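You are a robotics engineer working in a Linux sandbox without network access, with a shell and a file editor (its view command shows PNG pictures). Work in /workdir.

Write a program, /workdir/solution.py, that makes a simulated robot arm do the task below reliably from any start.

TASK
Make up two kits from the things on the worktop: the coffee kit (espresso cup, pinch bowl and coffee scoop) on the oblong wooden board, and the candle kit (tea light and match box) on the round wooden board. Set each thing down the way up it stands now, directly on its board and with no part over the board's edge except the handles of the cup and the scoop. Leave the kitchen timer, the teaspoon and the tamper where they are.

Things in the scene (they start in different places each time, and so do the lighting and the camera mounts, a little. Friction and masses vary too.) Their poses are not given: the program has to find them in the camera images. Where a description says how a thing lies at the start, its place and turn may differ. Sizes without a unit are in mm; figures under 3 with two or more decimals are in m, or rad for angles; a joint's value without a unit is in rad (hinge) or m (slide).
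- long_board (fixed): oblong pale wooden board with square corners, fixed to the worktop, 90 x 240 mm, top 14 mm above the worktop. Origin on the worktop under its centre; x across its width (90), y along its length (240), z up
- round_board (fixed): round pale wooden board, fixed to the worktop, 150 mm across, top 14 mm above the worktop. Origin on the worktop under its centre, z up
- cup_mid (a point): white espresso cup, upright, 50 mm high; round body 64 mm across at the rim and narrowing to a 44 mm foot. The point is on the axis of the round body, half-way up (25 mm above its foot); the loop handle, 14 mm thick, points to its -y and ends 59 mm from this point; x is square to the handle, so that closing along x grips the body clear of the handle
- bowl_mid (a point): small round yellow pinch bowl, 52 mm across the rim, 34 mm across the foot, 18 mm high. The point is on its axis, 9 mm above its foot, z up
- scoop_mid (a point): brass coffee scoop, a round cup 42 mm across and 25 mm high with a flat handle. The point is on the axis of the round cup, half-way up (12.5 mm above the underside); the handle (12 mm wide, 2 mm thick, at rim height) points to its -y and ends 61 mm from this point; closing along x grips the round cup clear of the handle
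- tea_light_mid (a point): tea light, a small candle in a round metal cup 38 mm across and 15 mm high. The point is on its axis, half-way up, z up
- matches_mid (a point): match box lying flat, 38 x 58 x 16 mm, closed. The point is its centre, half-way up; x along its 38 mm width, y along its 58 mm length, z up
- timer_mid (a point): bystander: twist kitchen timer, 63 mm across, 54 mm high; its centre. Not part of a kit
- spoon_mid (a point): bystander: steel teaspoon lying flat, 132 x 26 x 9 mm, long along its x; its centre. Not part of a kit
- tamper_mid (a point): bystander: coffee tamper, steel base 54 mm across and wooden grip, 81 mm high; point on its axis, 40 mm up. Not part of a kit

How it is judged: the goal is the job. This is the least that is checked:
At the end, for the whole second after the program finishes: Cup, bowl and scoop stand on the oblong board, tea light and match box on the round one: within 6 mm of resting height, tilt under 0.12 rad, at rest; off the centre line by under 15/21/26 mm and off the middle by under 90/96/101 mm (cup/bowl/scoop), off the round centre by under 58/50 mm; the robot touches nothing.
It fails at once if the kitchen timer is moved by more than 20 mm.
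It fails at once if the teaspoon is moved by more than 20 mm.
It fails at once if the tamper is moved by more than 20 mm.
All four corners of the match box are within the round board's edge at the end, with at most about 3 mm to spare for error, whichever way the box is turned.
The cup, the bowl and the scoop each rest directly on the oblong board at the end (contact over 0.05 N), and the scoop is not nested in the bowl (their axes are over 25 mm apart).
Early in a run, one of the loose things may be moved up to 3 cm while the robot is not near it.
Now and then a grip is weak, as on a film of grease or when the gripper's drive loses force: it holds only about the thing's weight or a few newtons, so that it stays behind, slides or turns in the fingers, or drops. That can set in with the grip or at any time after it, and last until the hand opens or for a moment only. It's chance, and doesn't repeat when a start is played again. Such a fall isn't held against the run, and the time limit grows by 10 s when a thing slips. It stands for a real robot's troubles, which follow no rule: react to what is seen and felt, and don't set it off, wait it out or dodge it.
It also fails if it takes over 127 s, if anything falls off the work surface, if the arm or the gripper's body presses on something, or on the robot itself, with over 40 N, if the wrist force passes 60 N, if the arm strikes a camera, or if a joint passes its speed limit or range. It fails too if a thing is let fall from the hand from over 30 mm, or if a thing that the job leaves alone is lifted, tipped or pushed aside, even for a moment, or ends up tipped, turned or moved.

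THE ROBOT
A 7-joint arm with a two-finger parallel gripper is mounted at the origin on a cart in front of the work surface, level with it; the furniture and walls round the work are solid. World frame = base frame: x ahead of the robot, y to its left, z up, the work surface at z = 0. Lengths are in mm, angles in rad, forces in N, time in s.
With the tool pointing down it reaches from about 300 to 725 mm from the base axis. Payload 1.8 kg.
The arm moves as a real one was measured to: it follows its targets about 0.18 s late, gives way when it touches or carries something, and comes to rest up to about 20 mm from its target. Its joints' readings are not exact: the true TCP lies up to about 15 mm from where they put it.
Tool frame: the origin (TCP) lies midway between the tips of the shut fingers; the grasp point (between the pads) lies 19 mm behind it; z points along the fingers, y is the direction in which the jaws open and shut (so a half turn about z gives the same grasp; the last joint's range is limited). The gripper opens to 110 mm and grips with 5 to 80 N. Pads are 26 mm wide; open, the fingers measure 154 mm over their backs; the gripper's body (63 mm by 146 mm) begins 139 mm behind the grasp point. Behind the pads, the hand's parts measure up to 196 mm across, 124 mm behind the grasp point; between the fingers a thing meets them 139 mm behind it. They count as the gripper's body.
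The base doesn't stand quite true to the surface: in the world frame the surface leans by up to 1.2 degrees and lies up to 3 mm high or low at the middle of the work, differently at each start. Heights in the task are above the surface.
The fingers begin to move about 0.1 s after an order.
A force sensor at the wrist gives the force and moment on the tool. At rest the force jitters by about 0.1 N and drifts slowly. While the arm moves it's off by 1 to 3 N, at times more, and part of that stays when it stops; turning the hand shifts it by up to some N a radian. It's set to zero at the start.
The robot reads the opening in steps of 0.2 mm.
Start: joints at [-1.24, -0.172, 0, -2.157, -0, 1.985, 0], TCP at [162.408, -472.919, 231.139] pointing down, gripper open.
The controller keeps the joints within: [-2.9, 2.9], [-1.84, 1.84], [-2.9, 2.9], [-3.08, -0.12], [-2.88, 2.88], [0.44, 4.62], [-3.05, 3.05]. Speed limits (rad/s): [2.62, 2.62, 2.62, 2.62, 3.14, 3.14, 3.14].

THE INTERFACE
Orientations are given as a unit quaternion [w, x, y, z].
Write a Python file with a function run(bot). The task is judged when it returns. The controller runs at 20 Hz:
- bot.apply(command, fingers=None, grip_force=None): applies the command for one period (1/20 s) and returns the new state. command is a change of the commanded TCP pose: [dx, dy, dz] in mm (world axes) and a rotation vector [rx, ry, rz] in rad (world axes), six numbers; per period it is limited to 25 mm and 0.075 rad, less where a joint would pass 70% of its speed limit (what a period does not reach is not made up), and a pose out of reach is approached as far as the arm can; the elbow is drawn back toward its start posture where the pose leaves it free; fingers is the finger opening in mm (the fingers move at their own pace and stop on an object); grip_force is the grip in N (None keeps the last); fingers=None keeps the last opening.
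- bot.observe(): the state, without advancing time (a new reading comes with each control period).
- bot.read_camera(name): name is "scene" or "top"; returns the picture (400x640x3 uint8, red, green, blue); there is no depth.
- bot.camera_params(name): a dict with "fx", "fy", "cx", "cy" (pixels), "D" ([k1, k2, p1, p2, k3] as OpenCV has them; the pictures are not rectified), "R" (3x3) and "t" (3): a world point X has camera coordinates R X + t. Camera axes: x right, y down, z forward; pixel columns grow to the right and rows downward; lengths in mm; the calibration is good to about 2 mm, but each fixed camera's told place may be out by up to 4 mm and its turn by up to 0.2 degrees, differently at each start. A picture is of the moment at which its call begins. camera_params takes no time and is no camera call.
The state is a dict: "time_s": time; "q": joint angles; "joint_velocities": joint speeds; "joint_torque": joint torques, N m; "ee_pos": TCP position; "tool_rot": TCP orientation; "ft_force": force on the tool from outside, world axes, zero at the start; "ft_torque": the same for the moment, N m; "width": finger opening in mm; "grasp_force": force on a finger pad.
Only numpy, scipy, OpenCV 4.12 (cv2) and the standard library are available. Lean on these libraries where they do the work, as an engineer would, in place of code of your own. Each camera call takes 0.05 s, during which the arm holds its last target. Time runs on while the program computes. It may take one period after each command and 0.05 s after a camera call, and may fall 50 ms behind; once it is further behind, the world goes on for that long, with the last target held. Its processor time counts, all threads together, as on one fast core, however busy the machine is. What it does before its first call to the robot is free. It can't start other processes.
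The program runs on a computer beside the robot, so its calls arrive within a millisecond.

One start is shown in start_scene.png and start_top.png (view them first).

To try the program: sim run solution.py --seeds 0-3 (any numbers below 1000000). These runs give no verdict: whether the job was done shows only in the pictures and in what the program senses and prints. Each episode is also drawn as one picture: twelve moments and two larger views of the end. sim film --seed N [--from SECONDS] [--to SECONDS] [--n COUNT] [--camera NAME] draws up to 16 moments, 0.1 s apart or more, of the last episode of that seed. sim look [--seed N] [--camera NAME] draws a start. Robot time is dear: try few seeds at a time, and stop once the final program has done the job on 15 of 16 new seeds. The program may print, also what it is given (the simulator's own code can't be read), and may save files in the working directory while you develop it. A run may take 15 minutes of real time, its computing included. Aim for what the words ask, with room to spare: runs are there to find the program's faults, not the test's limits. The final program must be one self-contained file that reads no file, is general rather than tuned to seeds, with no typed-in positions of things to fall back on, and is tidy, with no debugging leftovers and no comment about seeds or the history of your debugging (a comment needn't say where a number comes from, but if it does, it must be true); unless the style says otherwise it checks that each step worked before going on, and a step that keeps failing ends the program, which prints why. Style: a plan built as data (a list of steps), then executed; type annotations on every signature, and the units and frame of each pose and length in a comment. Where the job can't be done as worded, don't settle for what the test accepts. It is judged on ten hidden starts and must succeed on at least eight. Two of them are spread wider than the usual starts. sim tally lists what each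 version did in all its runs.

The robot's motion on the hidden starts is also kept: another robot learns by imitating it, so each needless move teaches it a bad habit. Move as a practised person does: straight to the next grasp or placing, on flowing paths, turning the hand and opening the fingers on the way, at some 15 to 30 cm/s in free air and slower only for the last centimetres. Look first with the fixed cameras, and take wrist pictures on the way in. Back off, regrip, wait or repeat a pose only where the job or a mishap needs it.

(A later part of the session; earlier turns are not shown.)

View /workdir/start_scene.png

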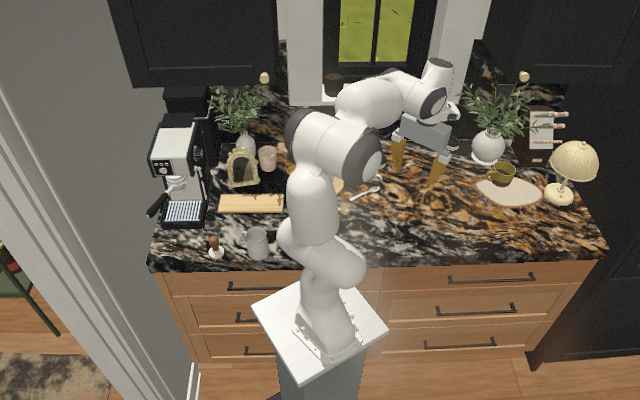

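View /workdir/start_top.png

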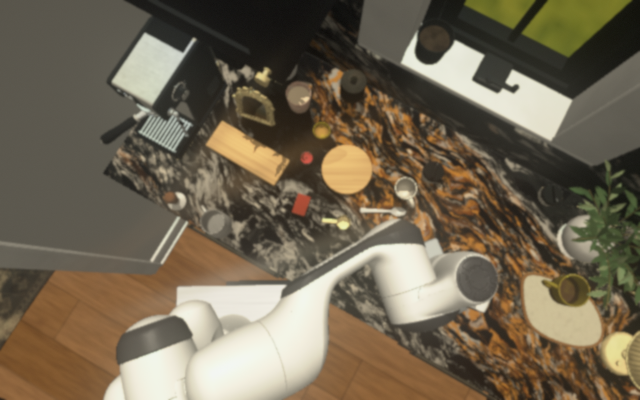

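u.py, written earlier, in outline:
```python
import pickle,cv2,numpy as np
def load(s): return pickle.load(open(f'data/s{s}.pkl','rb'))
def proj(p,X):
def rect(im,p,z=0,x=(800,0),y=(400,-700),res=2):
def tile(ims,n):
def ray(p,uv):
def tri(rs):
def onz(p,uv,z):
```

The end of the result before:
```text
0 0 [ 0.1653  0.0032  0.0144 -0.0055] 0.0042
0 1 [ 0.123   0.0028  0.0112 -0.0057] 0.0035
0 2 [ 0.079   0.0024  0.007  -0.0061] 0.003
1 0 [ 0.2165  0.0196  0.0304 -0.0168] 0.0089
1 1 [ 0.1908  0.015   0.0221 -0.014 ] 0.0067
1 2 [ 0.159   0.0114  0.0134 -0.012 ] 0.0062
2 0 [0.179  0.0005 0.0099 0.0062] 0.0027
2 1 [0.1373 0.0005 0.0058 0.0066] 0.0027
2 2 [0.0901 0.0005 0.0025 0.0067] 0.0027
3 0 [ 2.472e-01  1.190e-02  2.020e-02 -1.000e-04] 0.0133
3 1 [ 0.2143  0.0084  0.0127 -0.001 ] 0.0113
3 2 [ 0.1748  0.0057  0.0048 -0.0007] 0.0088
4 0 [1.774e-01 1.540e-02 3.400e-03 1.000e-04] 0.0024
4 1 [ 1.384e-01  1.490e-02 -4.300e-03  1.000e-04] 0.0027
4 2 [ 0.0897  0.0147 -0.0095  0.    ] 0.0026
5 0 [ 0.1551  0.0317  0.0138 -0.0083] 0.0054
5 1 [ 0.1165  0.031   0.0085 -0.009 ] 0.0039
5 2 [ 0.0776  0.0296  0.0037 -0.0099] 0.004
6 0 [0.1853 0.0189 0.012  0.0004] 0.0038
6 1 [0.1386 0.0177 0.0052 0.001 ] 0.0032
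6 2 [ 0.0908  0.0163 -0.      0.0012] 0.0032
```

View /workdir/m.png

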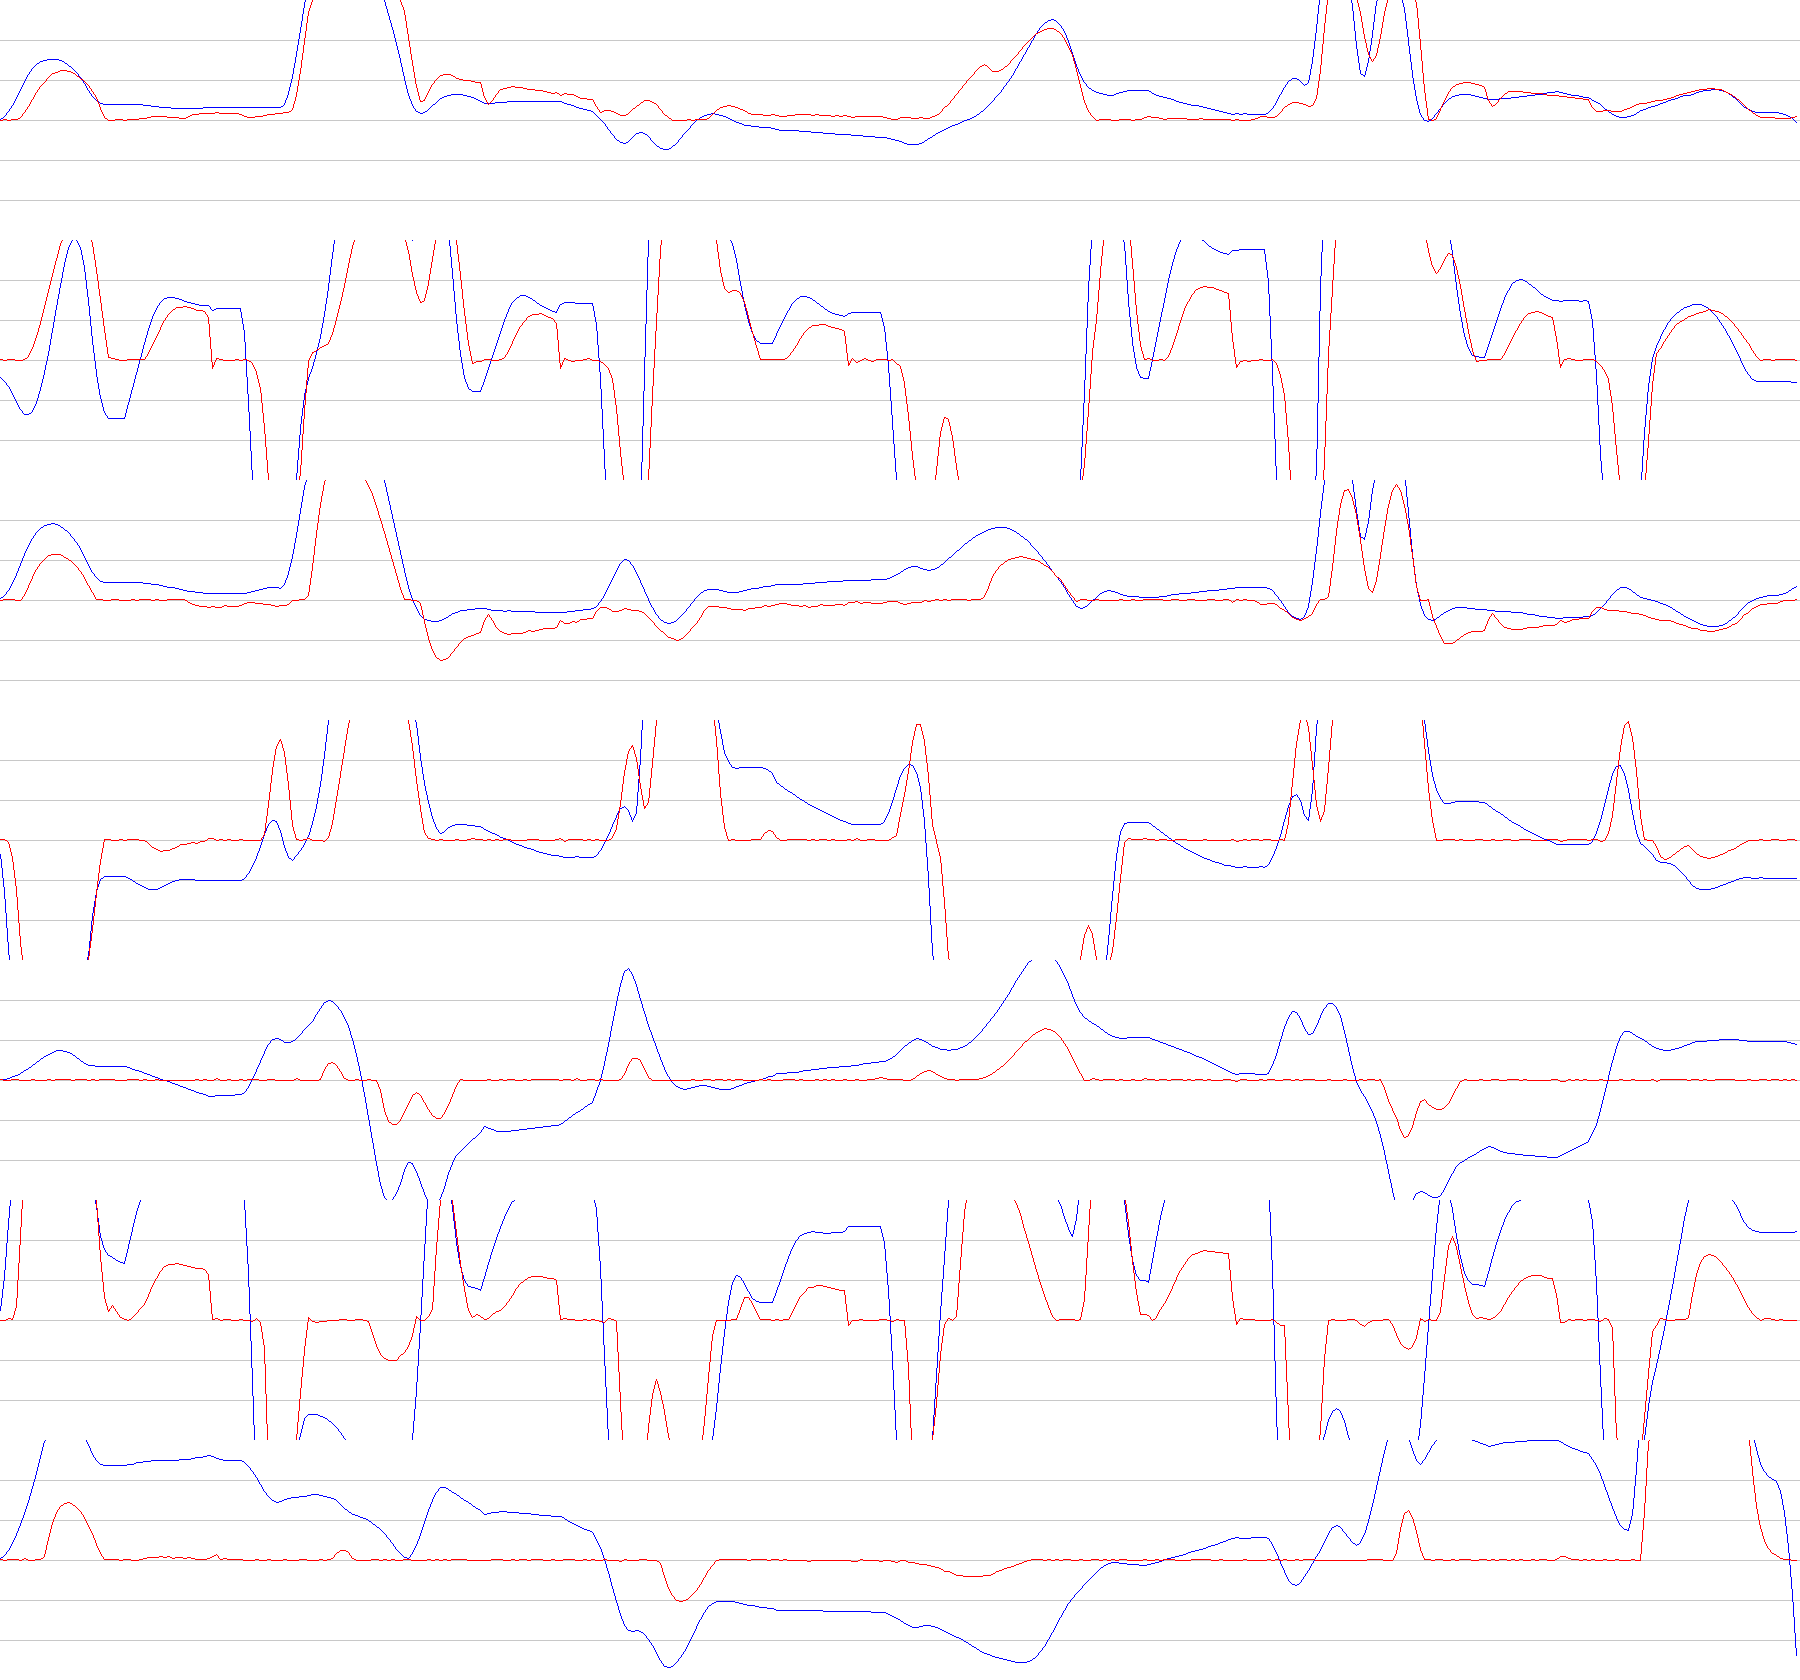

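```bash
cd /workdir; mkdir -p src; cat > src/a_model.py <<'E'
"""Make up a coffee kit and a candle kit on two boards with a 7-joint arm.

Lengths are in mm, angles in rad, forces in N and times in s. Positions are in the world
(base) frame unless a comment names another frame; a "height" is measured up from the
worktop, and a "yaw" turns about world z, from world x.

The top camera finds the things. Both cameras watch the wrist and the hand, and together
with every touch of the worktop this calibrates the joints' readings against the cameras.
The plan is a list of steps. It is made anew after each delivery or mishap, from what has
been seen by then.
"""
from __future__ import annotations

import itertools
from dataclasses import dataclass, field, replace
from typing import Any, Callable, Iterator

import cv2
import numpy as np
from scipy import linalg, ndimage
from scipy.spatial.transform import Rotation

cv2.setNumThreads(1)
Array = np.ndarray

# ------------------------------------------------------------------------------ the robot

PERIOD = 0.05  # s
LAG = 0.175  # s by which the arm follows its target
# Modified Denavit-Hartenberg rows (a mm, d mm, alpha rad): seven links, then the tool.
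DH = [(0, 333, 0), (0, 0, -np.pi / 2), (0, 316, np.pi / 2), (82.5, 0, np.pi / 2),
      (-82.5, 384, -np.pi / 2), (0, 0, np.pi / 2), (88, 0, np.pi / 2), (0, 348.3, 0)]
WRIST, TOOL = 5, 7  # rows of DH
START_JOINTS = np.array([-1.24, -0.172, 0, -2.157, 0, 1.985, 0])  # rad, the first target
# The robot as capsules: (row of DH, one end, other end, radius), mm in that link's frame.
ARM_CAPSULES = [
    (0, (0, 0, -333), (0, 0, 0), 68), (1, (0, 0, -72), (0, 0, 72), 62),
    (2, (0, 0, -316), (0, 0, -70), 60), (2, (0, 0, -70), (82, 55, 0), 58),
    (3, (0, 0, -60), (0, 0, 60), 58), (3, (0, 0, 50), (-82, 80, 0), 58),
    (4, (0, 0, -290), (0, 5, -215), 58), (4, (0, 25, -205), (0, 85, -110), 44),
    (4, (0, 85, -110), (0, 85, 0), 42), (4, (0, 80, 0), (0, -12, 0), 54),
    (5, (0, 0, 12), (88, 0, 0), 48), (6, (0, 0, -52), (0, 0, 80), 47),
    (7, (55, 28, -262), (28, 55, -262), 32)]
HAND_CAPSULES = [(7, (0, -55, -195), (0, 55, -195), 48),
                 (7, (0, 62, -140), (0, 38, -12), 30), (7, (0, -62, -140), (0, -38, -12), 30)]
PAD_HALF_WIDTH = 13.0  # mm along tool x
FINGER_BACK = (0, 25, 45, 70, 118)  # mm behind the tip, along tool z ...
FINGER_THICKNESS = (2, 14, 22, 30, 37)  # ... and the finger's thickness there, mm along tool y


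def link_frames(q: Array) -> Array:
    """The 4x4 world poses (mm) of the seven links and the tool at joint angles q (rad)."""
    pose, frames = np.eye(4), []
    for (a, d, alpha), angle in zip(DH, [*q, 0.0]):
        c, s, ca, sa = np.cos(angle), np.sin(angle), np.cos(alpha), np.sin(alpha)
        pose = pose @ np.array([[c, -s, 0, a], [s * ca, c * ca, -sa, -sa * d],
                                [s * sa, c * sa, ca, ca * d], [0, 0, 0, 1]])
        frames.append(pose)
    return np.array(frames)


def to_world(frame: Array, points: Any) -> Array:
    """Points (mm) given in a link's frame, in the world frame."""
    return np.asarray(points, float) @ frame[:3, :3].T + frame[:3, 3]


def heading(yaw: Any) -> Array:
    """Unit vectors in the world's xy plane."""
    return np.stack([np.cos(yaw), np.sin(yaw)], -1)


def wrap(angle: Any, period: float = 2 * np.pi) -> Any:
    """The angle (rad) brought to within half a period of zero."""
    return (angle + period / 2) % period - period / 2


# --------------------------------------------------------------- cameras and calibration

class Camera:
    """A fixed camera, by its told calibration."""

    def __init__(self, name: str, params: dict[str, Any]) -> None:
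        self.name = name
        self.rotation, self.translation = np.array(params["R"]), np.array(params["t"])
        self.matrix = np.array([[params["fx"], 0, params["cx"]],
                                [0, params["fy"], params["cy"]], [0, 0, 1]])
        self.distortion = np.array(params["D"], float)
        self.centre = -self.rotation.T @ self.translation  # mm, world

    def project(self, points: Array) -> Array:
        """Pixels (column, row) of world points (mm)."""
        local = np.reshape(points, (-1, 3)) @ self.rotation.T + self.translation
        pixels, _ = cv2.projectPoints(local, np.zeros(3), np.zeros(3), self.matrix,
                                      self.distortion)
        return pixels.reshape(*np.shape(points)[:-1], 2)

    def along_ray(self, points: Array, z: float) -> Array:
        """World xy (mm) where the lines of sight through world points meet the level z."""
        rays = points - self.centre
        return self.centre[:2] + rays[..., :2] * (z - self.centre[2]) / rays[..., 2:]

    def hidden(self, points: Array, frames: Array, capsules: list, margin: float) -> Array:
        """Which world points (mm) lie behind the robot's capsules, grown by margin (mm)."""
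        rays = points - self.centre
        rays /= np.linalg.norm(rays, axis=-1, keepdims=True)
        balls = np.concatenate([np.linspace(*to_world(frames[link], [a, b]), 8)
                                for link, a, b, _ in capsules]) - self.centre
        radii = np.repeat([capsule[3] + margin for capsule in capsules], 8)
        return (rays @ balls.T > np.sqrt((balls ** 2).sum(1) - radii ** 2)).any(-1)


def sample(image: Array, pixels: Array) -> Array:
    """The image's values at a 2-D array of pixels (column, row)."""
    return cv2.remap(image, pixels.astype(np.float32), None, cv2.INTER_LINEAR,
                     borderMode=cv2.BORDER_REPLICATE)
E
cat > he.py <<'E'
exec(open('src/a_model.py').read())
from u import *
def shots():
    out=[]
    for f in ('ex1','ex2'):
        d=pickle.load(open(f'data/{f}.pkl','rb'))
        for s in d['shots']: s.update(top_p=d['top_p'],scene_p=d['scene_p'],seed=0); out.append(s)
    return out
def capring(c=(88,75,0),r=33,sl=-.1,sad=0):
    a=np.linspace(0,2*np.pi,48,endpoint=False)
    return np.c_[c[0]+r*np.cos(a),c[1]+sl*r*np.cos(a)+sad*np.cos(2*a),c[2]+r*np.sin(a)]
def parts(w):
    P=[np.array(list(itertools.product((-25,25),(-73,73),(-231,-159))))]
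    for s in (1,-1):
        P.append(np.array(list(itertools.product((-15,15),(s*(w/2+11),s*(w/2+43)),(-144,-118)))))
        P.append(np.array([(x,s*(w/2+y),-z) for x in (-13,13) for z,t in zip(FINGER_BACK,FINGER_THICKNESS) for y in (0,t)]))
    return P
if __name__=='__main__':
  S=shots();ims=[]
  for k in (0,1,9,10,26,27):
   for c in ('top','scene'):
    s=S[k];cam=Camera(c,s[c+'_p']);F=link_frames(s['state']['q'])
    im=cv2.resize(s[c][...,::-1],None,fx=3,fy=3,interpolation=cv2.INTER_CUBIC)
    U,V=np.meshgrid(np.arange(640),np.arange(400));n=cv2.undistortPoints(np.stack([U,V],-1).reshape(-1,1,2).astype(float),cam.matrix,cam.distortion)[:,0]
    h=cam.hidden(cam.centre+np.c_[n,np.ones(len(n))]@cam.rotation,F,ARM_CAPSULES,0).reshape(400,640)
    cv2.drawContours(im,[x*3+1 for x in cv2.findContours(h.astype(np.uint8),1,1)[0]],-1,(0,0,255))
    for P in parts(s['state']['width']): cv2.polylines(im,[(cv2.convexHull(cam.project(to_world(F[7],P)).astype(np.float32))*3+1.5).astype(int)],True,(0,255,0))
    cv2.polylines(im,[(cam.project(to_world(F[5],capring()))*3+1.5).astype(int)],True,(0,255,0))
    o=np.clip((cam.project(to_world(F[7],[0,0,-250]))*3-310).astype(int),0,[1920-620,1200-620]);ims.append(im[o[1]:o[1]+620,o[0]:o[0]+620])
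  cv2.imwrite('m.png',tile(ims[:9],3))
E
python3 he.py
```

View /workdir/m.png

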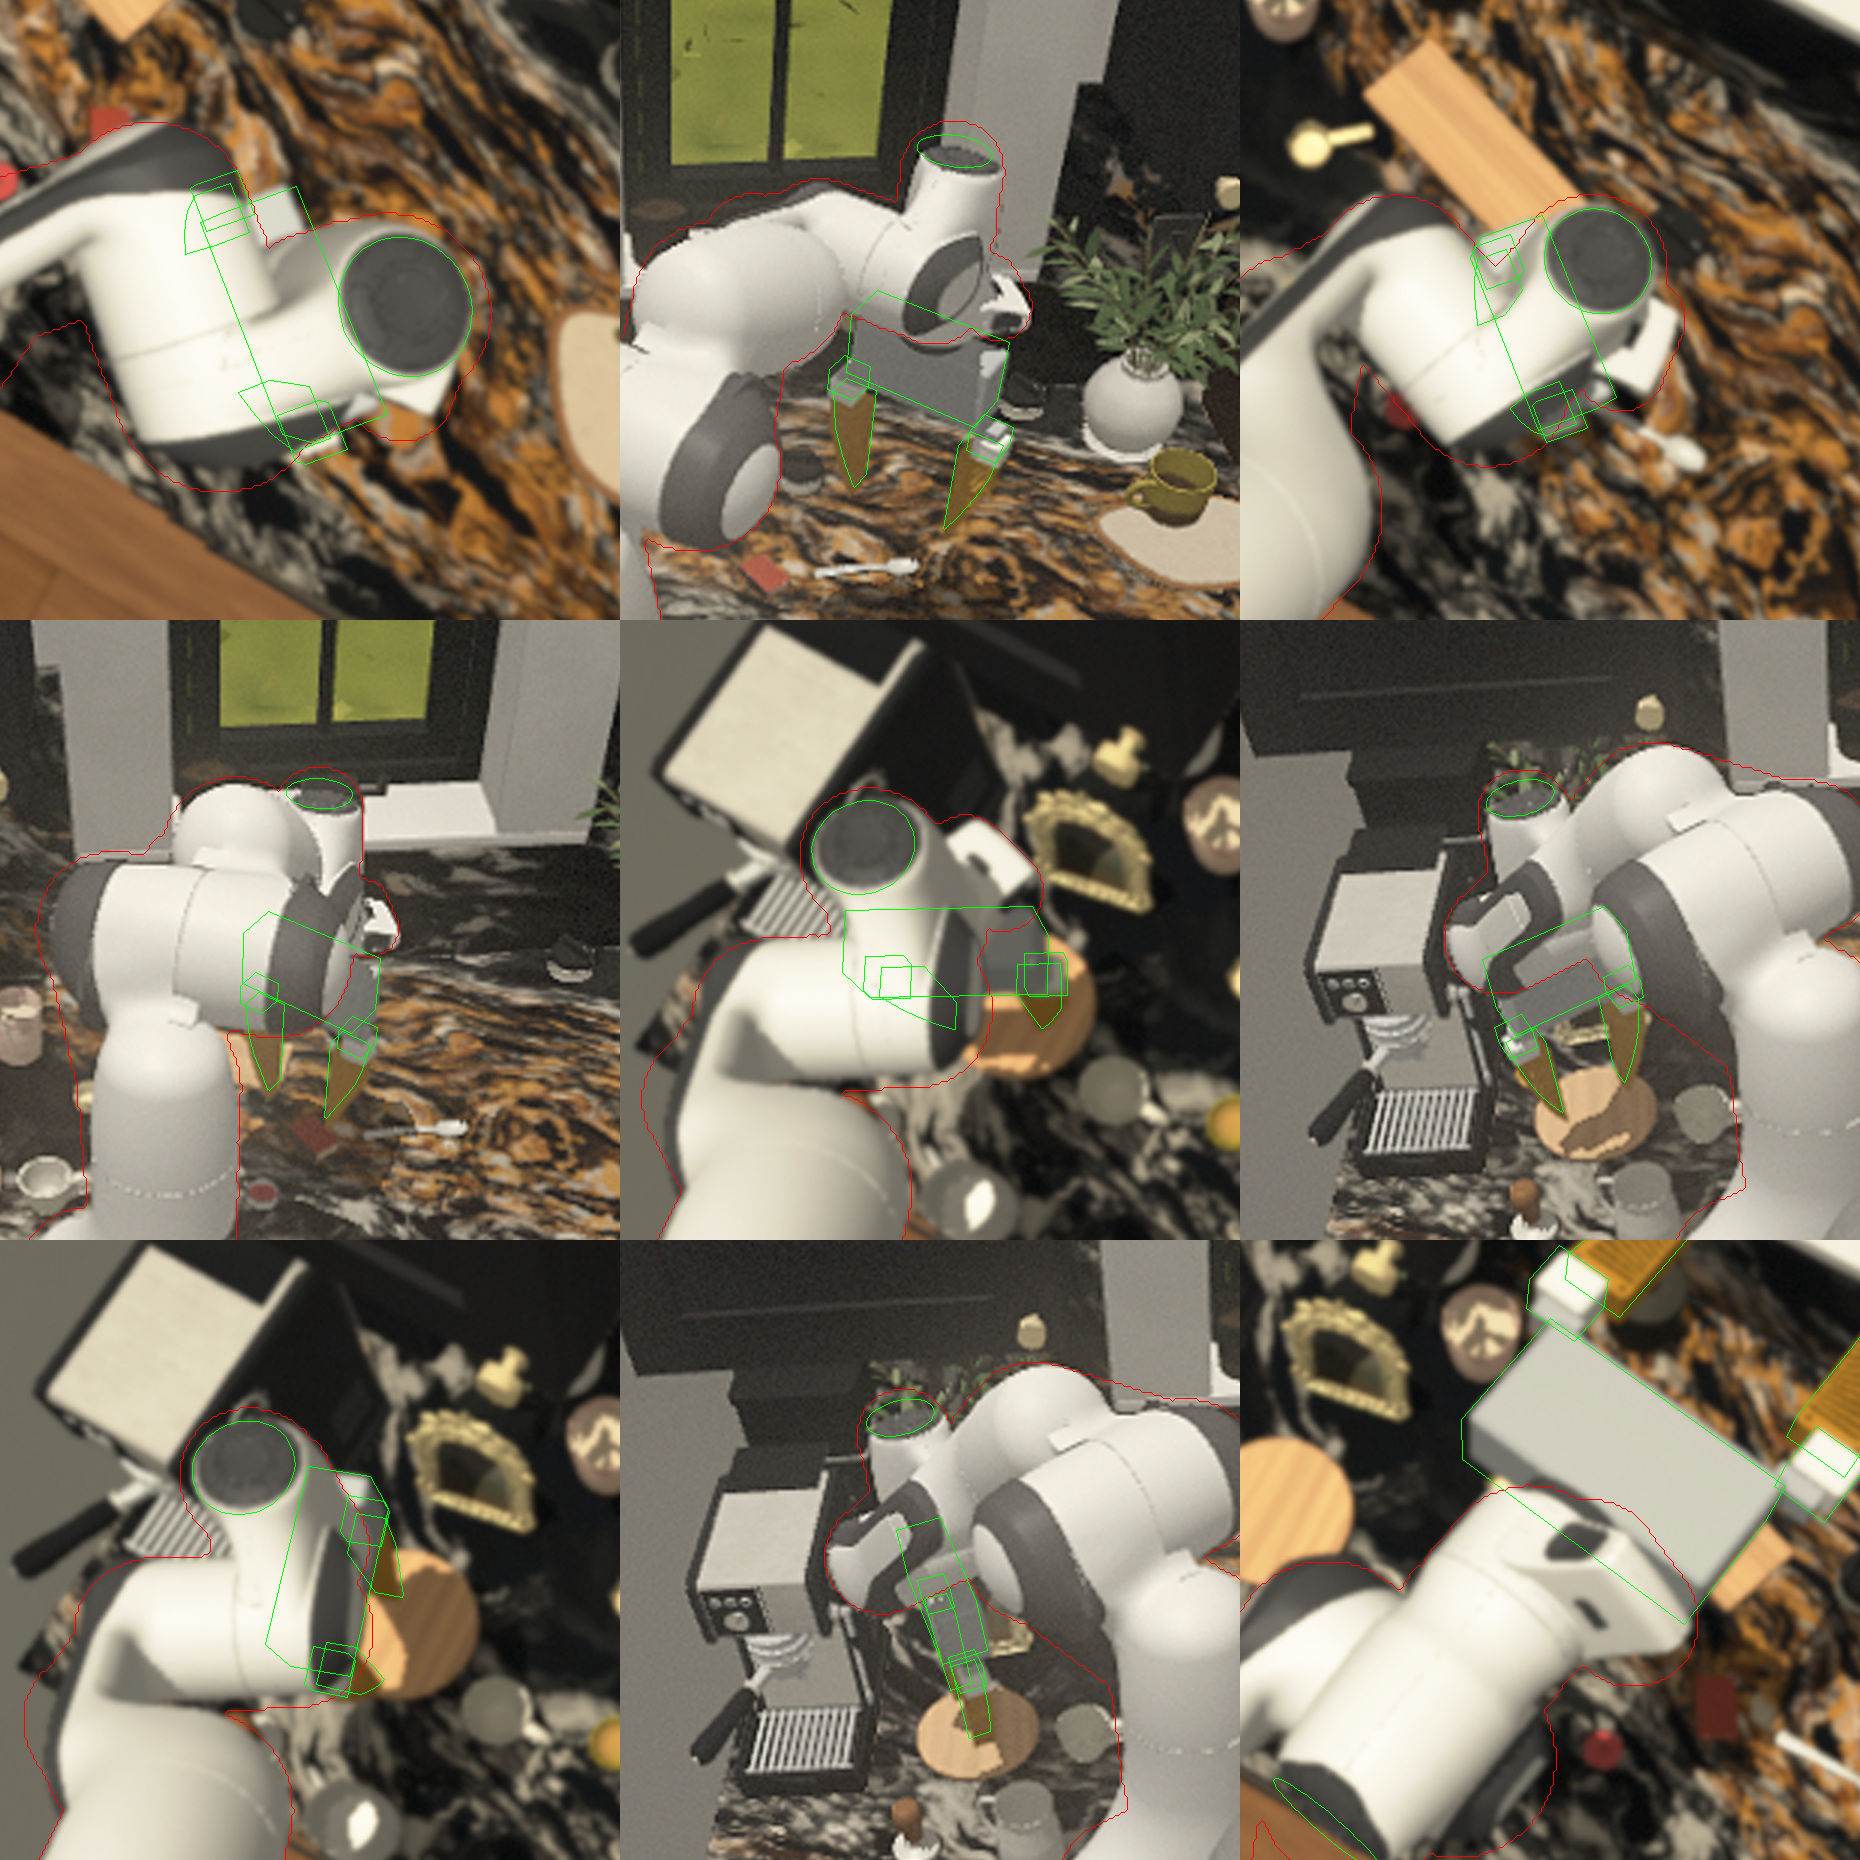

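```bash
cd /workdir; cat > ba.py <<'E'
from he import *
from scipy.optimize import least_squares
import sys
G0=dict(cx=88,cy=73,cz=0,rx=32,rz=32,sl=-3,sad=-2,bx=25,by=73,bz0=231,bz1=159,mx=15,my0=11,my1=43,mz0=144,mz1=118,fx=13,f0=0,t0=2,t1=14,t2=22,t3=30,t4=37,tip=0,su=0,sv=0,tu=0,tv=0,sf=0,tf=0)
names=list(G0);g0=np.array(list(G0.values()),float)
gs=np.array([dict(cx=.3,cz=.1,su=1,sv=1,tu=1,tv=1,tip=.3,sf=3,tf=3).get(n,3) for n in names])
def shapes(g,w):
    G=dict(zip(names,g));a=np.linspace(0,2*np.pi,48,endpoint=False)
    P=[(5,np.c_[G['cx']+G['rx']*np.cos(a),G['cy']+G['sl']*np.cos(a)+G['sad']*np.cos(2*a),G['cz']+G['rz']*np.sin(a)])]
    P.append((7,np.array(list(itertools.product((-G['bx'],G['bx']),(-G['by'],G['by']),(-G['bz0'],-G['bz1']))))))
    for s in (1,-1): P.append((7,np.array(list(itertools.product((-G['mx'],G['mx']),(s*(w/2+G['my0']),s*(w/2+G['my1'])),(-G['mz0'],-G['mz1']))))))
    for s in (1,-1): P.append((7,np.array([(x,s*(w/2+y),-z+(G['tip'] if i==0 else 0)) for x in (-G['fx'],G['fx']) for i,z in enumerate(FINGER_BACK) for y in (G['f0'],G['t%d'%i])])))
    return P
def pr(cam,X,x,g):
    G=dict(zip(names,g));k=7 if cam.name=='top' else 13;c=cam.name[0]
    X=X+x[k:k+3]+np.cross(x[k+3:k+6],X-cam.centre)
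    p=cam.project(X);return p+[G[c+'u'],G[c+'v']]+(p-cam.matrix[:2,2])*G[c+'f']/1000
def measure(s,c,x,g):
    cam=Camera(c,s[c+'_p']);F=link_frames(s['state']['q']+x[:7]);P=shapes(g,s['state']['width'])
    px=[pr(cam,to_world(F[l],V),x,g) for l,V in P];hull=[cv2.convexHull(p.astype(np.float32),returnPoints=False)[:,0] for p in px]
    img=s[c].astype(np.float32)
    if c=='scene': img=cv2.GaussianBlur(img,(0,0),.6)
    out=[]
    for grp in ([0],[1,2,3,4,5]):
        rows=[]
        for k in grp:
            l,V=P[k]
            for i,j in zip(hull[k],np.roll(hull[k],-1)):
                e=px[k][j]-px[k][i];L=np.linalg.norm(e);n=int(round(L/2)) if k else 1
                for t in (np.arange(n)+.5)/max(n,1):
                    p=px[k][i]+t*e
                    if k and any(cv2.pointPolygonTest(px[m][hull[m]].astype(np.float32),tuple(p),True)>-1.5 for m in grp if m!=k): continue
                    rows.append((k,i,j,t,*p,e[1]/L,-e[0]/L,*to_world(F[l],V[i]+t*(V[j]-V[i]))))
        A=np.array(rows)
        A=A[~cam.hidden(A[:,8:],F,ARM_CAPSULES if grp[0] else ARM_CAPSULES[:7],5)]
        if len(A)<(25 if grp[0] else 36): continue
        if not grp[0] and F[5][:3,1]@(cam.centre-F[5][:3,3])/np.linalg.norm(cam.centre-F[5][:3,3])<.35: continue
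        p,N=A[:,4:6],A[:,6:8]
        def edge(q):
            d=sample(img,q+.6*N)-sample(img,q-.6*N)
            if grp[0]:
                m=d.mean(-1,keepdims=True);return np.linalg.norm(d-.7*m,axis=-1)
            return d.mean(-1)
        sh=np.array(list(itertools.product(np.arange(-5,5.1,.5),repeat=2)))
        E=edge(p+sh[:,None]);b=sh[np.tanh(E/(15 if grp[0] else 40)).mean(1).argmax()]
        o=np.arange(-1.5,1.51,.1);E=ndimage.gaussian_filter1d(edge(p+b+o[:,None,None]*N),2,axis=0,mode='nearest');m=E.argmax(0)
        ok=(m>1)&(m<len(o)-2)&(E.max(0)>4)
        A=A[ok];A[:,4:6]+=b+o[m[ok],None]*A[:,6:8];out.append((s,cam,A))
    return out
def res(m,x,g):
    s,cam,A=m;F=link_frames(s['state']['q']+x[:7]);P=shapes(g,s['state']['width'])
    X=np.array([P[int(k)][1][int(i)]*(1-t)+t*P[int(k)][1][int(j)] for k,i,j,t in A[:,:4]])
    return ((pr(cam,to_world(F[P[int(A[0,0])][0]],X),x,g)-A[:,4:6])*A[:,6:8]).sum(1)
xs=np.r_[[.006]*7,[2.]*3,[.0015]*3,[2.]*3,[.0015]*3]
def bundle(S,its=3):
  seeds=sorted({s['seed'] for s in S});X={k:np.zeros(19) for k in seeds};g=g0.copy();ng=len(g)
  for it in range(its):
    M=[m for s in S for c in ('top','scene') if c in s for m in measure(s,c,X[s['seed']],g)]
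    n=ng+19*len(seeds);H=np.eye(n);b=-np.r_[(g-g0)/gs,np.concatenate([X[k]/xs for k in seeds])]
    for m in M:
        k=m[0]['seed'];x=X[k];r=res(m,x,g)
        J=np.array([(res(m,x,g+gs*e*.1)-r)*10 for e in np.eye(ng)]+[(res(m,x+xs*e*.1,g)-r)*10 for e in np.eye(19)]).T
        N=m[2][:,6:8];sh=np.linalg.lstsq(N,r,rcond=None)[0];e=r-N@sh
        W=np.linalg.inv(np.diag(.5**2*(1+(e/.4)**2))+.15**2*N@N.T)
        ix=np.r_[np.arange(ng),ng+19*seeds.index(k)+np.arange(19)];H[np.ix_(ix,ix)]+=J.T@W@J;b[ix]-=J.T@W@r
        if it==its-1 and k==0: print(m[0]['state']['ee_pos'].round(),m[1].name,'hand' if m[2][0,0] else 'cap',len(r),sh.round(2),e.std().round(2))
    d=np.linalg.solve(H,b);g+=d[:ng]*gs
    for i,k in enumerate(seeds): X[k]+=d[ng+19*i:ng+19*i+19]*xs
  print({n:round(float(v),2) for n,v in zip(names,g)})
  return X,g
if __name__=='__main__':
  S=shots()+[dict(load(k),seed=k) for k in range(1,40)]
  X,g=bundle(S);np.set_printoptions(suppress=True,linewidth=150)
  A=np.array(list(X.values()));print((A[0]/xs).round(2));print((A.mean(0)/xs).round(2));print((A.std(0)/xs).round(2))
  print(np.array([link_frames(START_JOINTS+a[:7])[7][:3,3]-link_frames(START_JOINTS)[7][:3,3] for a in A]).round(0).T)
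E
time python3 ba.py
```

```text
[ 162. -473.  229.] top cap 48 [-0.09  0.14] 0.2
[ 162. -473.  229.] scene cap 41 [ 0.3  -0.06] 0.24
[ 162. -473.  229.] scene hand 88 [0.04 0.09] 0.49
[ 326. -396.   86.] top cap 48 [ 0.13 -0.07] 0.2
[ 326. -396.   86.] scene cap 24 [-1.48 -0.27] 0.43
[ 326. -396.   86.] scene hand 59 [ 0.13 -0.45] 0.39
[ 481. -420.   84.] top cap 40 [ 0.34 -0.29] 0.24
[ 481. -420.   84.] scene cap 35 [ 0.55 -0.24] 0.35
[ 479. -419.   84.] top cap 40 [ 0.27 -0.29] 0.18
[ 479. -419.   84.] scene cap 36 [ 0.39 -0.22] 0.33
[ 556. -332.   75.] top cap 36 [ 0.19 -0.21] 0.19
[ 556. -332.   75.] scene cap 37 [ 0.5 -1.1] 0.29
[ 417. -223.   76.] top cap 46 [-0.1  -0.18] 0.18
[ 417. -223.   76.] top cap 46 [-0.09 -0.24] 0.19
[ 320. -217.   77.] top cap 48 [-0.12 -0.09] 0.17
[421. -82.  78.] top cap 45 [-0.09 -0.11] 0.23
[421. -82.  78.] scene hand 33 [0.19 0.18] 0.35
[498.  18.  75.] top cap 40 [-0.09 -0.01] 0.23
[498.  18.  75.] scene cap 32 [-0.21 -0.55] 0.26
[498.  18.  75.] scene hand 64 [0.18 0.27] 0.37
[498.  19.  75.] top cap 42 [-0.02 -0.09] 0.24
[498.  19.  75.] top hand 29 [0.12 0.5 ] 0.43
[498.  19.  75.] scene cap 33 [-0.04 -0.38] 0.36
[498.  19.  75.] scene hand 33 [0.08 0.03] 0.23
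[498.  17.  75.] top cap 40 [-0.02  0.01] 0.25
[498.  17.  75.] scene cap 32 [-0.1  -0.58] 0.26
[498.  17.  75.] scene hand 34 [0.09 0.34] 0.48
[ 162. -473.  229.] top cap 48 [-0.09  0.14] 0.2
[ 162. -473.  229.] scene cap 41 [ 0.3  -0.06] 0.24
[ 162. -473.  229.] scene hand 88 [0.04 0.09] 0.49
[ 185. -398.   26.] top cap 48 [-0.19 -0.09] 0.29
[ 185. -398.   26.] scene cap 18 [3.96 3.44] 0.47
[ 185. -398.   26.] scene hand 75 [ 0.05 -0.44] 0.4
[ 187. -399.    5.] top cap 47 [-0.2  -0.02] 0.26
[ 187. -399.    5.] scene cap 19 [ 0.61 -0.33] 0.23
[ 187. -399.    5.] scene hand 72 [-0.12  0.21] 0.43
[ 445. -285.   24.] top cap 48 [-0.27 -0.08] 0.19
[ 446. -288.    6.] top cap 48 [-0.18 -0.03] 0.24
[ 552. -386.   40.] top cap 35 [ 0.6  -0.42] 0.23
[ 552. -386.   40.] scene cap 32 [ 0.66 -1.03] 0.18
[ 553. -388.   21.] top cap 37 [ 0.49 -0.27] 0.25
[ 322. -131.   26.] top cap 48 [-0.04 -0.03] 0.26
[ 327. -131.    7.] top cap 48 [-0.07  0.07] 0.28
[512.  11.  41.] top cap 37 [-0.02 -0.14] 0.21
[512.  11.  41.] scene cap 19 [-0.2  -0.72] 0.22
[512.  11.  41.] scene hand 65 [ 0.06 -0.16] 0.34
[515.  11.  23.] top cap 37 [-0.1  -0.19] 0.21
[515.  11.  23.] scene hand 63 [0.06 0.04] 0.26
[516.   7.  59.] top cap 37 [-0.   -0.04] 0.2
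[516.   7.  59.] scene cap 34 [ 0.16 -0.71] 0.33
[516.   7.  59.] scene hand 62 [ 0.04 -0.1 ] 0.39
[517.  10.  59.] top cap 37 [-0.02 -0.03] 0.2
[517.  10.  59.] top hand 32 [-0.11  0.87] 0.21
[517.  10.  59.] scene cap 33 [-0.09 -0.73] 0.3
[517.  10.  59.] scene hand 45 [-0.07  0.06] 0.39
[ 482. -380.  393.] top cap 39 [-0.45  0.61] 0.23
[ 482. -380.  393.] top hand 70 [0.11 0.36] 0.49
[ 482. -380.  393.] scene cap 42 [-0.03 -0.61] 0.28
[ 518. -408.  637.] top hand 251 [ 0.16 -0.18] 0.43
[ 518. -408.  637.] scene cap 39 [-0.13  0.56] 0.39
[ 518. -408.  637.] scene hand 49 [-0.02 -0.39] 0.5
[ 517. -409.  637.] top hand 200 [ 0.04 -0.11] 0.48
[ 517. -409.  637.] scene cap 39 [-0.14  0.66] 0.39
[ 517. -409.  637.] scene hand 40 [ 0.08 -0.7 ] 0.42
[ 514. -411.  639.] top hand 135 [-0.44  0.18] 0.57
[ 514. -411.  639.] scene cap 37 [-0.59  0.98] 0.47
{'cx': 89.58, 'cy': 73.85, 'cz': 0.32, 'rx': 33.07, 'rz': 33.26, 'sl': -6.26, 'sad': 0.16, 'bx': 24.62, 'by': 72.33, 'bz0': 228.17, 'bz1': 156.1, 'mx': 13.13, 'my0': 11.68, 'my1': 42.76, 'mz0': 143.34, 'mz1': 118.0, 'fx': 12.69, 'f0': 0.45, 't0': 3.72, 't1': 16.39, 't2': 24.33, 't3': 34.05, 't4': 41.52, 'tip': 0.78, 'su': -1.62, 'sv': 0.49, 'tu': -2.28, 'tv': -1.04, 'sf': 1.7, 'tf': 2.81}
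[-0.87  0.64  0.47 -0.54  2.24 -1.59 -6.07  1.68  0.77 -2.71 -2.78  1.16 -0.51  0.34 -3.24 -1.35  0.82  1.55 -1.52]
[-0.17  0.6  -0.46 -0.67  1.6  -0.97 -0.52  0.02  0.19  0.07  0.01  0.02 -0.01 -0.27 -0.31  0.07  0.22 -0.21 -0.27]
[0.27 0.47 0.27 0.47 0.4  0.53 0.96 0.6  0.62 0.58 0.57 0.34 0.13 0.53 0.7  0.58 0.51 0.5  0.51]
[[ 1.  3.  0.  1. -2.  0.  2.  1.  3.  2.  1. -1. -1.  1. -1. -1. -1. -2.  1. -2. -1.  2. -4.  1. -1. -4. -3.  1. -3.  0. -2. -1.  1. -1. -2. -3.
  -3. -0. -2. -1.]
 [ 6.  4.  7.  4.  4.  4.  3.  3.  1.  5.  4.  1.  3.  3.  7.  5.  4.  6.  5.  7.  3.  5.  2.  3.  4.  4.  5.  5.  6.  4.  5.  5.  4.  3.  3.  3.
   4.  5.  4.  4.]
 [-4. -6. -7. -3. -4. -3. -1. -4. -2. -4. -5. -5. -3. -2. -5. -4. -4. -3. -7. -5. -5. -3. -5. -6. -3. -6. -5. -5. -6. -4. -8. -4. -3. -3. -3. -2.
  -4. -6. -3. -2.]]

real	0m20.446s
user	0m22.774s
sys	0m0.403s
```

```bash
cd /workdir; python3 - <<'E'
from u import *
# stereo consistency of the worktop texture, per start
np.set_printoptions(suppress=True,linewidth=150)
for box in [((130,-10),(-560,-800)),((560,440),(330,190)),((480,380),(-680,-800))]:
  o=[]
  for s in range(40):
    d=load(s);a,b=[cv2.GaussianBlur(rect(d[c],d[c+'_p'],0,*box,2).astype(np.float32).mean(2),(0,0),1.5) for c in ('top','scene')]
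    r=cv2.matchTemplate(b,a[12:-12,12:-12],cv2.TM_CCOEFF_NORMED);r=cv2.resize(r,None,fx=10,fy=10,interpolation=cv2.INTER_CUBIC);i=np.unravel_index(r.argmax(),r.shape)
    o.append([*(-((np.array(i)+.5)/10-12.5)*2),r.max()])
  o=np.array(o);o=o[o[:,2]>.7];print(len(o),o.mean(0).round(2),o.std(0).round(2))
E
python3 - <<'E'
import re
t=open('/workdir/ba.py').read()
t=t.replace("sf=0,tf=0)","sf=0,tf=0,q1=0,q2=0,q3=0,q4=0,q5=0,q6=0,q7=0,k2=0,k4=0,k6=0)")
t=t.replace("su=1,sv=1,tu=1,tv=1,tip=.3,sf=3,tf=3","su=.2,sv=.2,tu=.2,tv=.2,tip=.3,sf=1,tf=1,q1=10,q2=10,q3=10,q4=10,q5=10,q6=10,q7=20,k2=.1,k4=.1,k6=.2")
t=t.replace("s['state']['q']+x[:7]","qq(s,x,g)")
t=t.replace("def pr(","def qq(s,x,g):\n    return s['state']['q']+x[:7]+(g[-10:-3]-np.array([0,g[-3],0,g[-2],0,g[-1],0])*s['state']['joint_torque'])/1000\ndef pr(")
t=t.replace("        A=A[ok];","        if ok.sum()<28: continue\n        A=A[ok];").replace("[.006]*7","[.003]*7")
open('/workdir/ba.py','w').write(t)
E
python3 ba.py | tail -76
```

```text
10 [-5.68 -3.12  0.75] [3.93 4.63 0.03]
40 [ 0.43 -0.92  0.99] [5.74 4.84 0.  ]
39 [-0.45 -0.09  0.99] [6.49 6.57 0.01]
[ 162. -473.  229.] top cap 48 [-0.24  0.14] 0.21
[ 162. -473.  229.] scene cap 41 [0.05 0.02] 0.24
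[ 162. -473.  229.] scene hand 85 [ 0.1 -0.7] 0.47
[ 326. -396.   86.] top cap 48 [ 0.18 -0.04] 0.19
[ 326. -396.   86.] scene hand 59 [-0.01 -0.28] 0.41
[ 481. -420.   84.] top cap 40 [ 0.19 -0.26] 0.23
[ 481. -420.   84.] scene cap 35 [0.06 0.4 ] 0.37
[ 479. -419.   84.] top cap 40 [ 0.14 -0.24] 0.18
[ 479. -419.   84.] scene cap 35 [0.25 0.41] 0.31
[ 556. -332.   75.] top cap 36 [ 0.02 -0.12] 0.2
[ 556. -332.   75.] scene cap 40 [ 0.17 -0.37] 0.33
[ 417. -223.   76.] top cap 46 [-0.04 -0.2 ] 0.18
[ 417. -223.   76.] top cap 46 [-0.03 -0.26] 0.2
[ 320. -217.   77.] top cap 48 [-0.05 -0.1 ] 0.18
[421. -82.  78.] top cap 45 [-0.15 -0.17] 0.23
[421. -82.  78.] scene hand 34 [0.3  0.37] 0.32
[498.  18.  75.] top cap 40 [-0.19 -0.03] 0.22
[498.  18.  75.] scene cap 31 [-0.11 -0.29] 0.2
[498.  18.  75.] scene hand 66 [0.2  0.59] 0.41
[498.  19.  75.] top cap 41 [-0.16 -0.13] 0.2
[498.  19.  75.] top hand 28 [0.38 0.55] 0.47
[498.  19.  75.] scene cap 31 [-0.11 -0.19] 0.19
[498.  19.  75.] scene hand 34 [0.03 0.27] 0.26
[498.  17.  75.] top cap 40 [-0.15 -0.03] 0.26
[498.  17.  75.] scene cap 31 [-0.15 -0.28] 0.22
[498.  17.  75.] scene hand 33 [0.1  0.44] 0.46
[ 162. -473.  229.] top cap 48 [-0.24  0.14] 0.21
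[ 162. -473.  229.] scene cap 41 [0.05 0.02] 0.24
[ 162. -473.  229.] scene hand 85 [ 0.1 -0.7] 0.47
[ 185. -398.   26.] top cap 48 [-0.08 -0.09] 0.28
[ 185. -398.   26.] scene cap 28 [ 0.09 -0.21] 0.32
[ 185. -398.   26.] scene hand 77 [ 0.04 -0.46] 0.41
[ 187. -399.    5.] top cap 47 [-0.08 -0.02] 0.25
[ 187. -399.    5.] scene hand 73 [-0.04  0.15] 0.38
[ 445. -285.   24.] top cap 48 [-0.2  -0.02] 0.21
[ 446. -288.    6.] top cap 48 [-0.12  0.07] 0.24
[ 552. -386.   40.] top cap 38 [ 0.28 -0.24] 0.28
[ 552. -386.   40.] scene cap 30 [ 0.34 -0.18] 0.17
[ 553. -388.   21.] top cap 36 [ 0.17 -0.13] 0.25
[ 322. -131.   26.] top cap 48 [-0.02 -0.02] 0.26
[ 327. -131.    7.] top cap 48 [-0.02  0.09] 0.28
[512.  11.  41.] top cap 37 [-0.04 -0.11] 0.21
[512.  11.  41.] scene hand 67 [0.04 0.05] 0.37
[515.  11.  23.] top cap 37 [-0.12 -0.15] 0.23
[515.  11.  23.] scene hand 63 [0.09 0.22] 0.28
[516.   7.  59.] top cap 37 [-0.09 -0.03] 0.2
[516.   7.  59.] scene cap 34 [ 0.18 -0.35] 0.34
[516.   7.  59.] scene hand 66 [0.03 0.17] 0.41
[517.  10.  59.] top cap 37 [-0.1  -0.01] 0.2
[517.  10.  59.] top hand 31 [0.12 0.81] 0.25
[517.  10.  59.] scene cap 34 [-0.1  -0.32] 0.38
[517.  10.  59.] scene hand 44 [-0.06  0.29] 0.39
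[ 482. -380.  393.] top cap 40 [-0.73  0.76] 0.25
[ 482. -380.  393.] top hand 66 [0.44 0.07] 0.44
[ 482. -380.  393.] scene cap 42 [ 0.04 -0.53] 0.28
[ 518. -408.  637.] top hand 256 [ 0.37 -0.29] 0.46
[ 518. -408.  637.] scene cap 38 [-0.05  0.57] 0.38
[ 518. -408.  637.] scene hand 49 [ 0.09 -0.22] 0.49
[ 517. -409.  637.] top hand 205 [ 0.13 -0.13] 0.47
[ 517. -409.  637.] scene cap 38 [-0.08  0.66] 0.4
[ 517. -409.  637.] scene hand 40 [ 0.13 -0.36] 0.49
[ 514. -411.  639.] top hand 125 [-0.18 -0.05] 0.56
[ 514. -411.  639.] scene cap 37 [-0.38  0.96] 0.45
{'cx': 88.91, 'cy': 73.28, 'cz': 0.1, 'rx': 33.03, 'rz': 33.2, 'sl': -6.15, 'sad': 0.08, 'bx': 24.68, 'by': 72.06, 'bz0': 228.3, 'bz1': 156.44, 'mx': 11.84, 'my0': 11.41, 'my1': 42.79, 'mz0': 143.4, 'mz1': 118.0, 'fx': 12.64, 'f0': -0.15, 't0': 3.29, 't1': 15.82, 't2': 24.25, 't3': 33.35, 't4': 41.07, 'tip': 0.46, 'su': 0.06, 'sv': 0.49, 'tu': -0.36, 'tv': -0.29, 'sf': -1.51, 'tf': 0.74, 'q1': -2.97, 'q2': -7.77, 'q3': 2.42, 'q4': -4.71, 'q5': 15.42, 'q6': -16.99, 'q7': -31.36, 'k2': 0.07, 'k4': 0.01, 'k6': 0.1}
[-0.21  2.28 -0.16  0.74 -0.22  1.02 -1.63  1.76  0.81 -1.32 -0.75  0.57 -0.26 -1.29 -1.27  0.54  2.33  0.45 -1.19]
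[-0.   -0.01  0.   -0.    0.01 -0.01 -0.01  0.12  0.21  0.16  0.05 -0.02  0.01 -0.1  -0.04 -0.12  0.18  0.13 -0.1 ]
[0.32 0.55 0.32 0.42 0.43 0.45 0.33 0.62 0.73 0.47 0.43 0.31 0.11 0.56 0.67 0.69 0.66 0.49 0.52]
[[-0.  1.  1.  2. -1.  0.  1. -1.  1.  1. -0. -1. -1.  0.  2.  1. -1. -1.  0. -0.  0.  2. -2.  1. -0. -1.  0.  1.  0.  2. -2.  0.  1. -1. -1. -2.
  -1.  0. -1. -0.]
 [-1.  1.  2. -1. -0.  0. -1.  0. -1.  1.  1. -1. -0. -0.  0. -1.  0.  1.  1.  1. -1.  1. -1. -0. -0. -1. -0.  1.  0. -1.  1.  1.  0. -0. -0. -1.
  -0.  1. -0. -1.]
 [-2. -1. -2.  1.  1.  1.  2. -0.  2. -0. -1. -0.  0.  1.  0.  1. -0.  0. -2. -1.  0.  1. -0. -1.  1. -1.  0. -1. -1.  1. -2. -0.  1.  0.  1.  1.
   0. -1.  1.  1.]]
```

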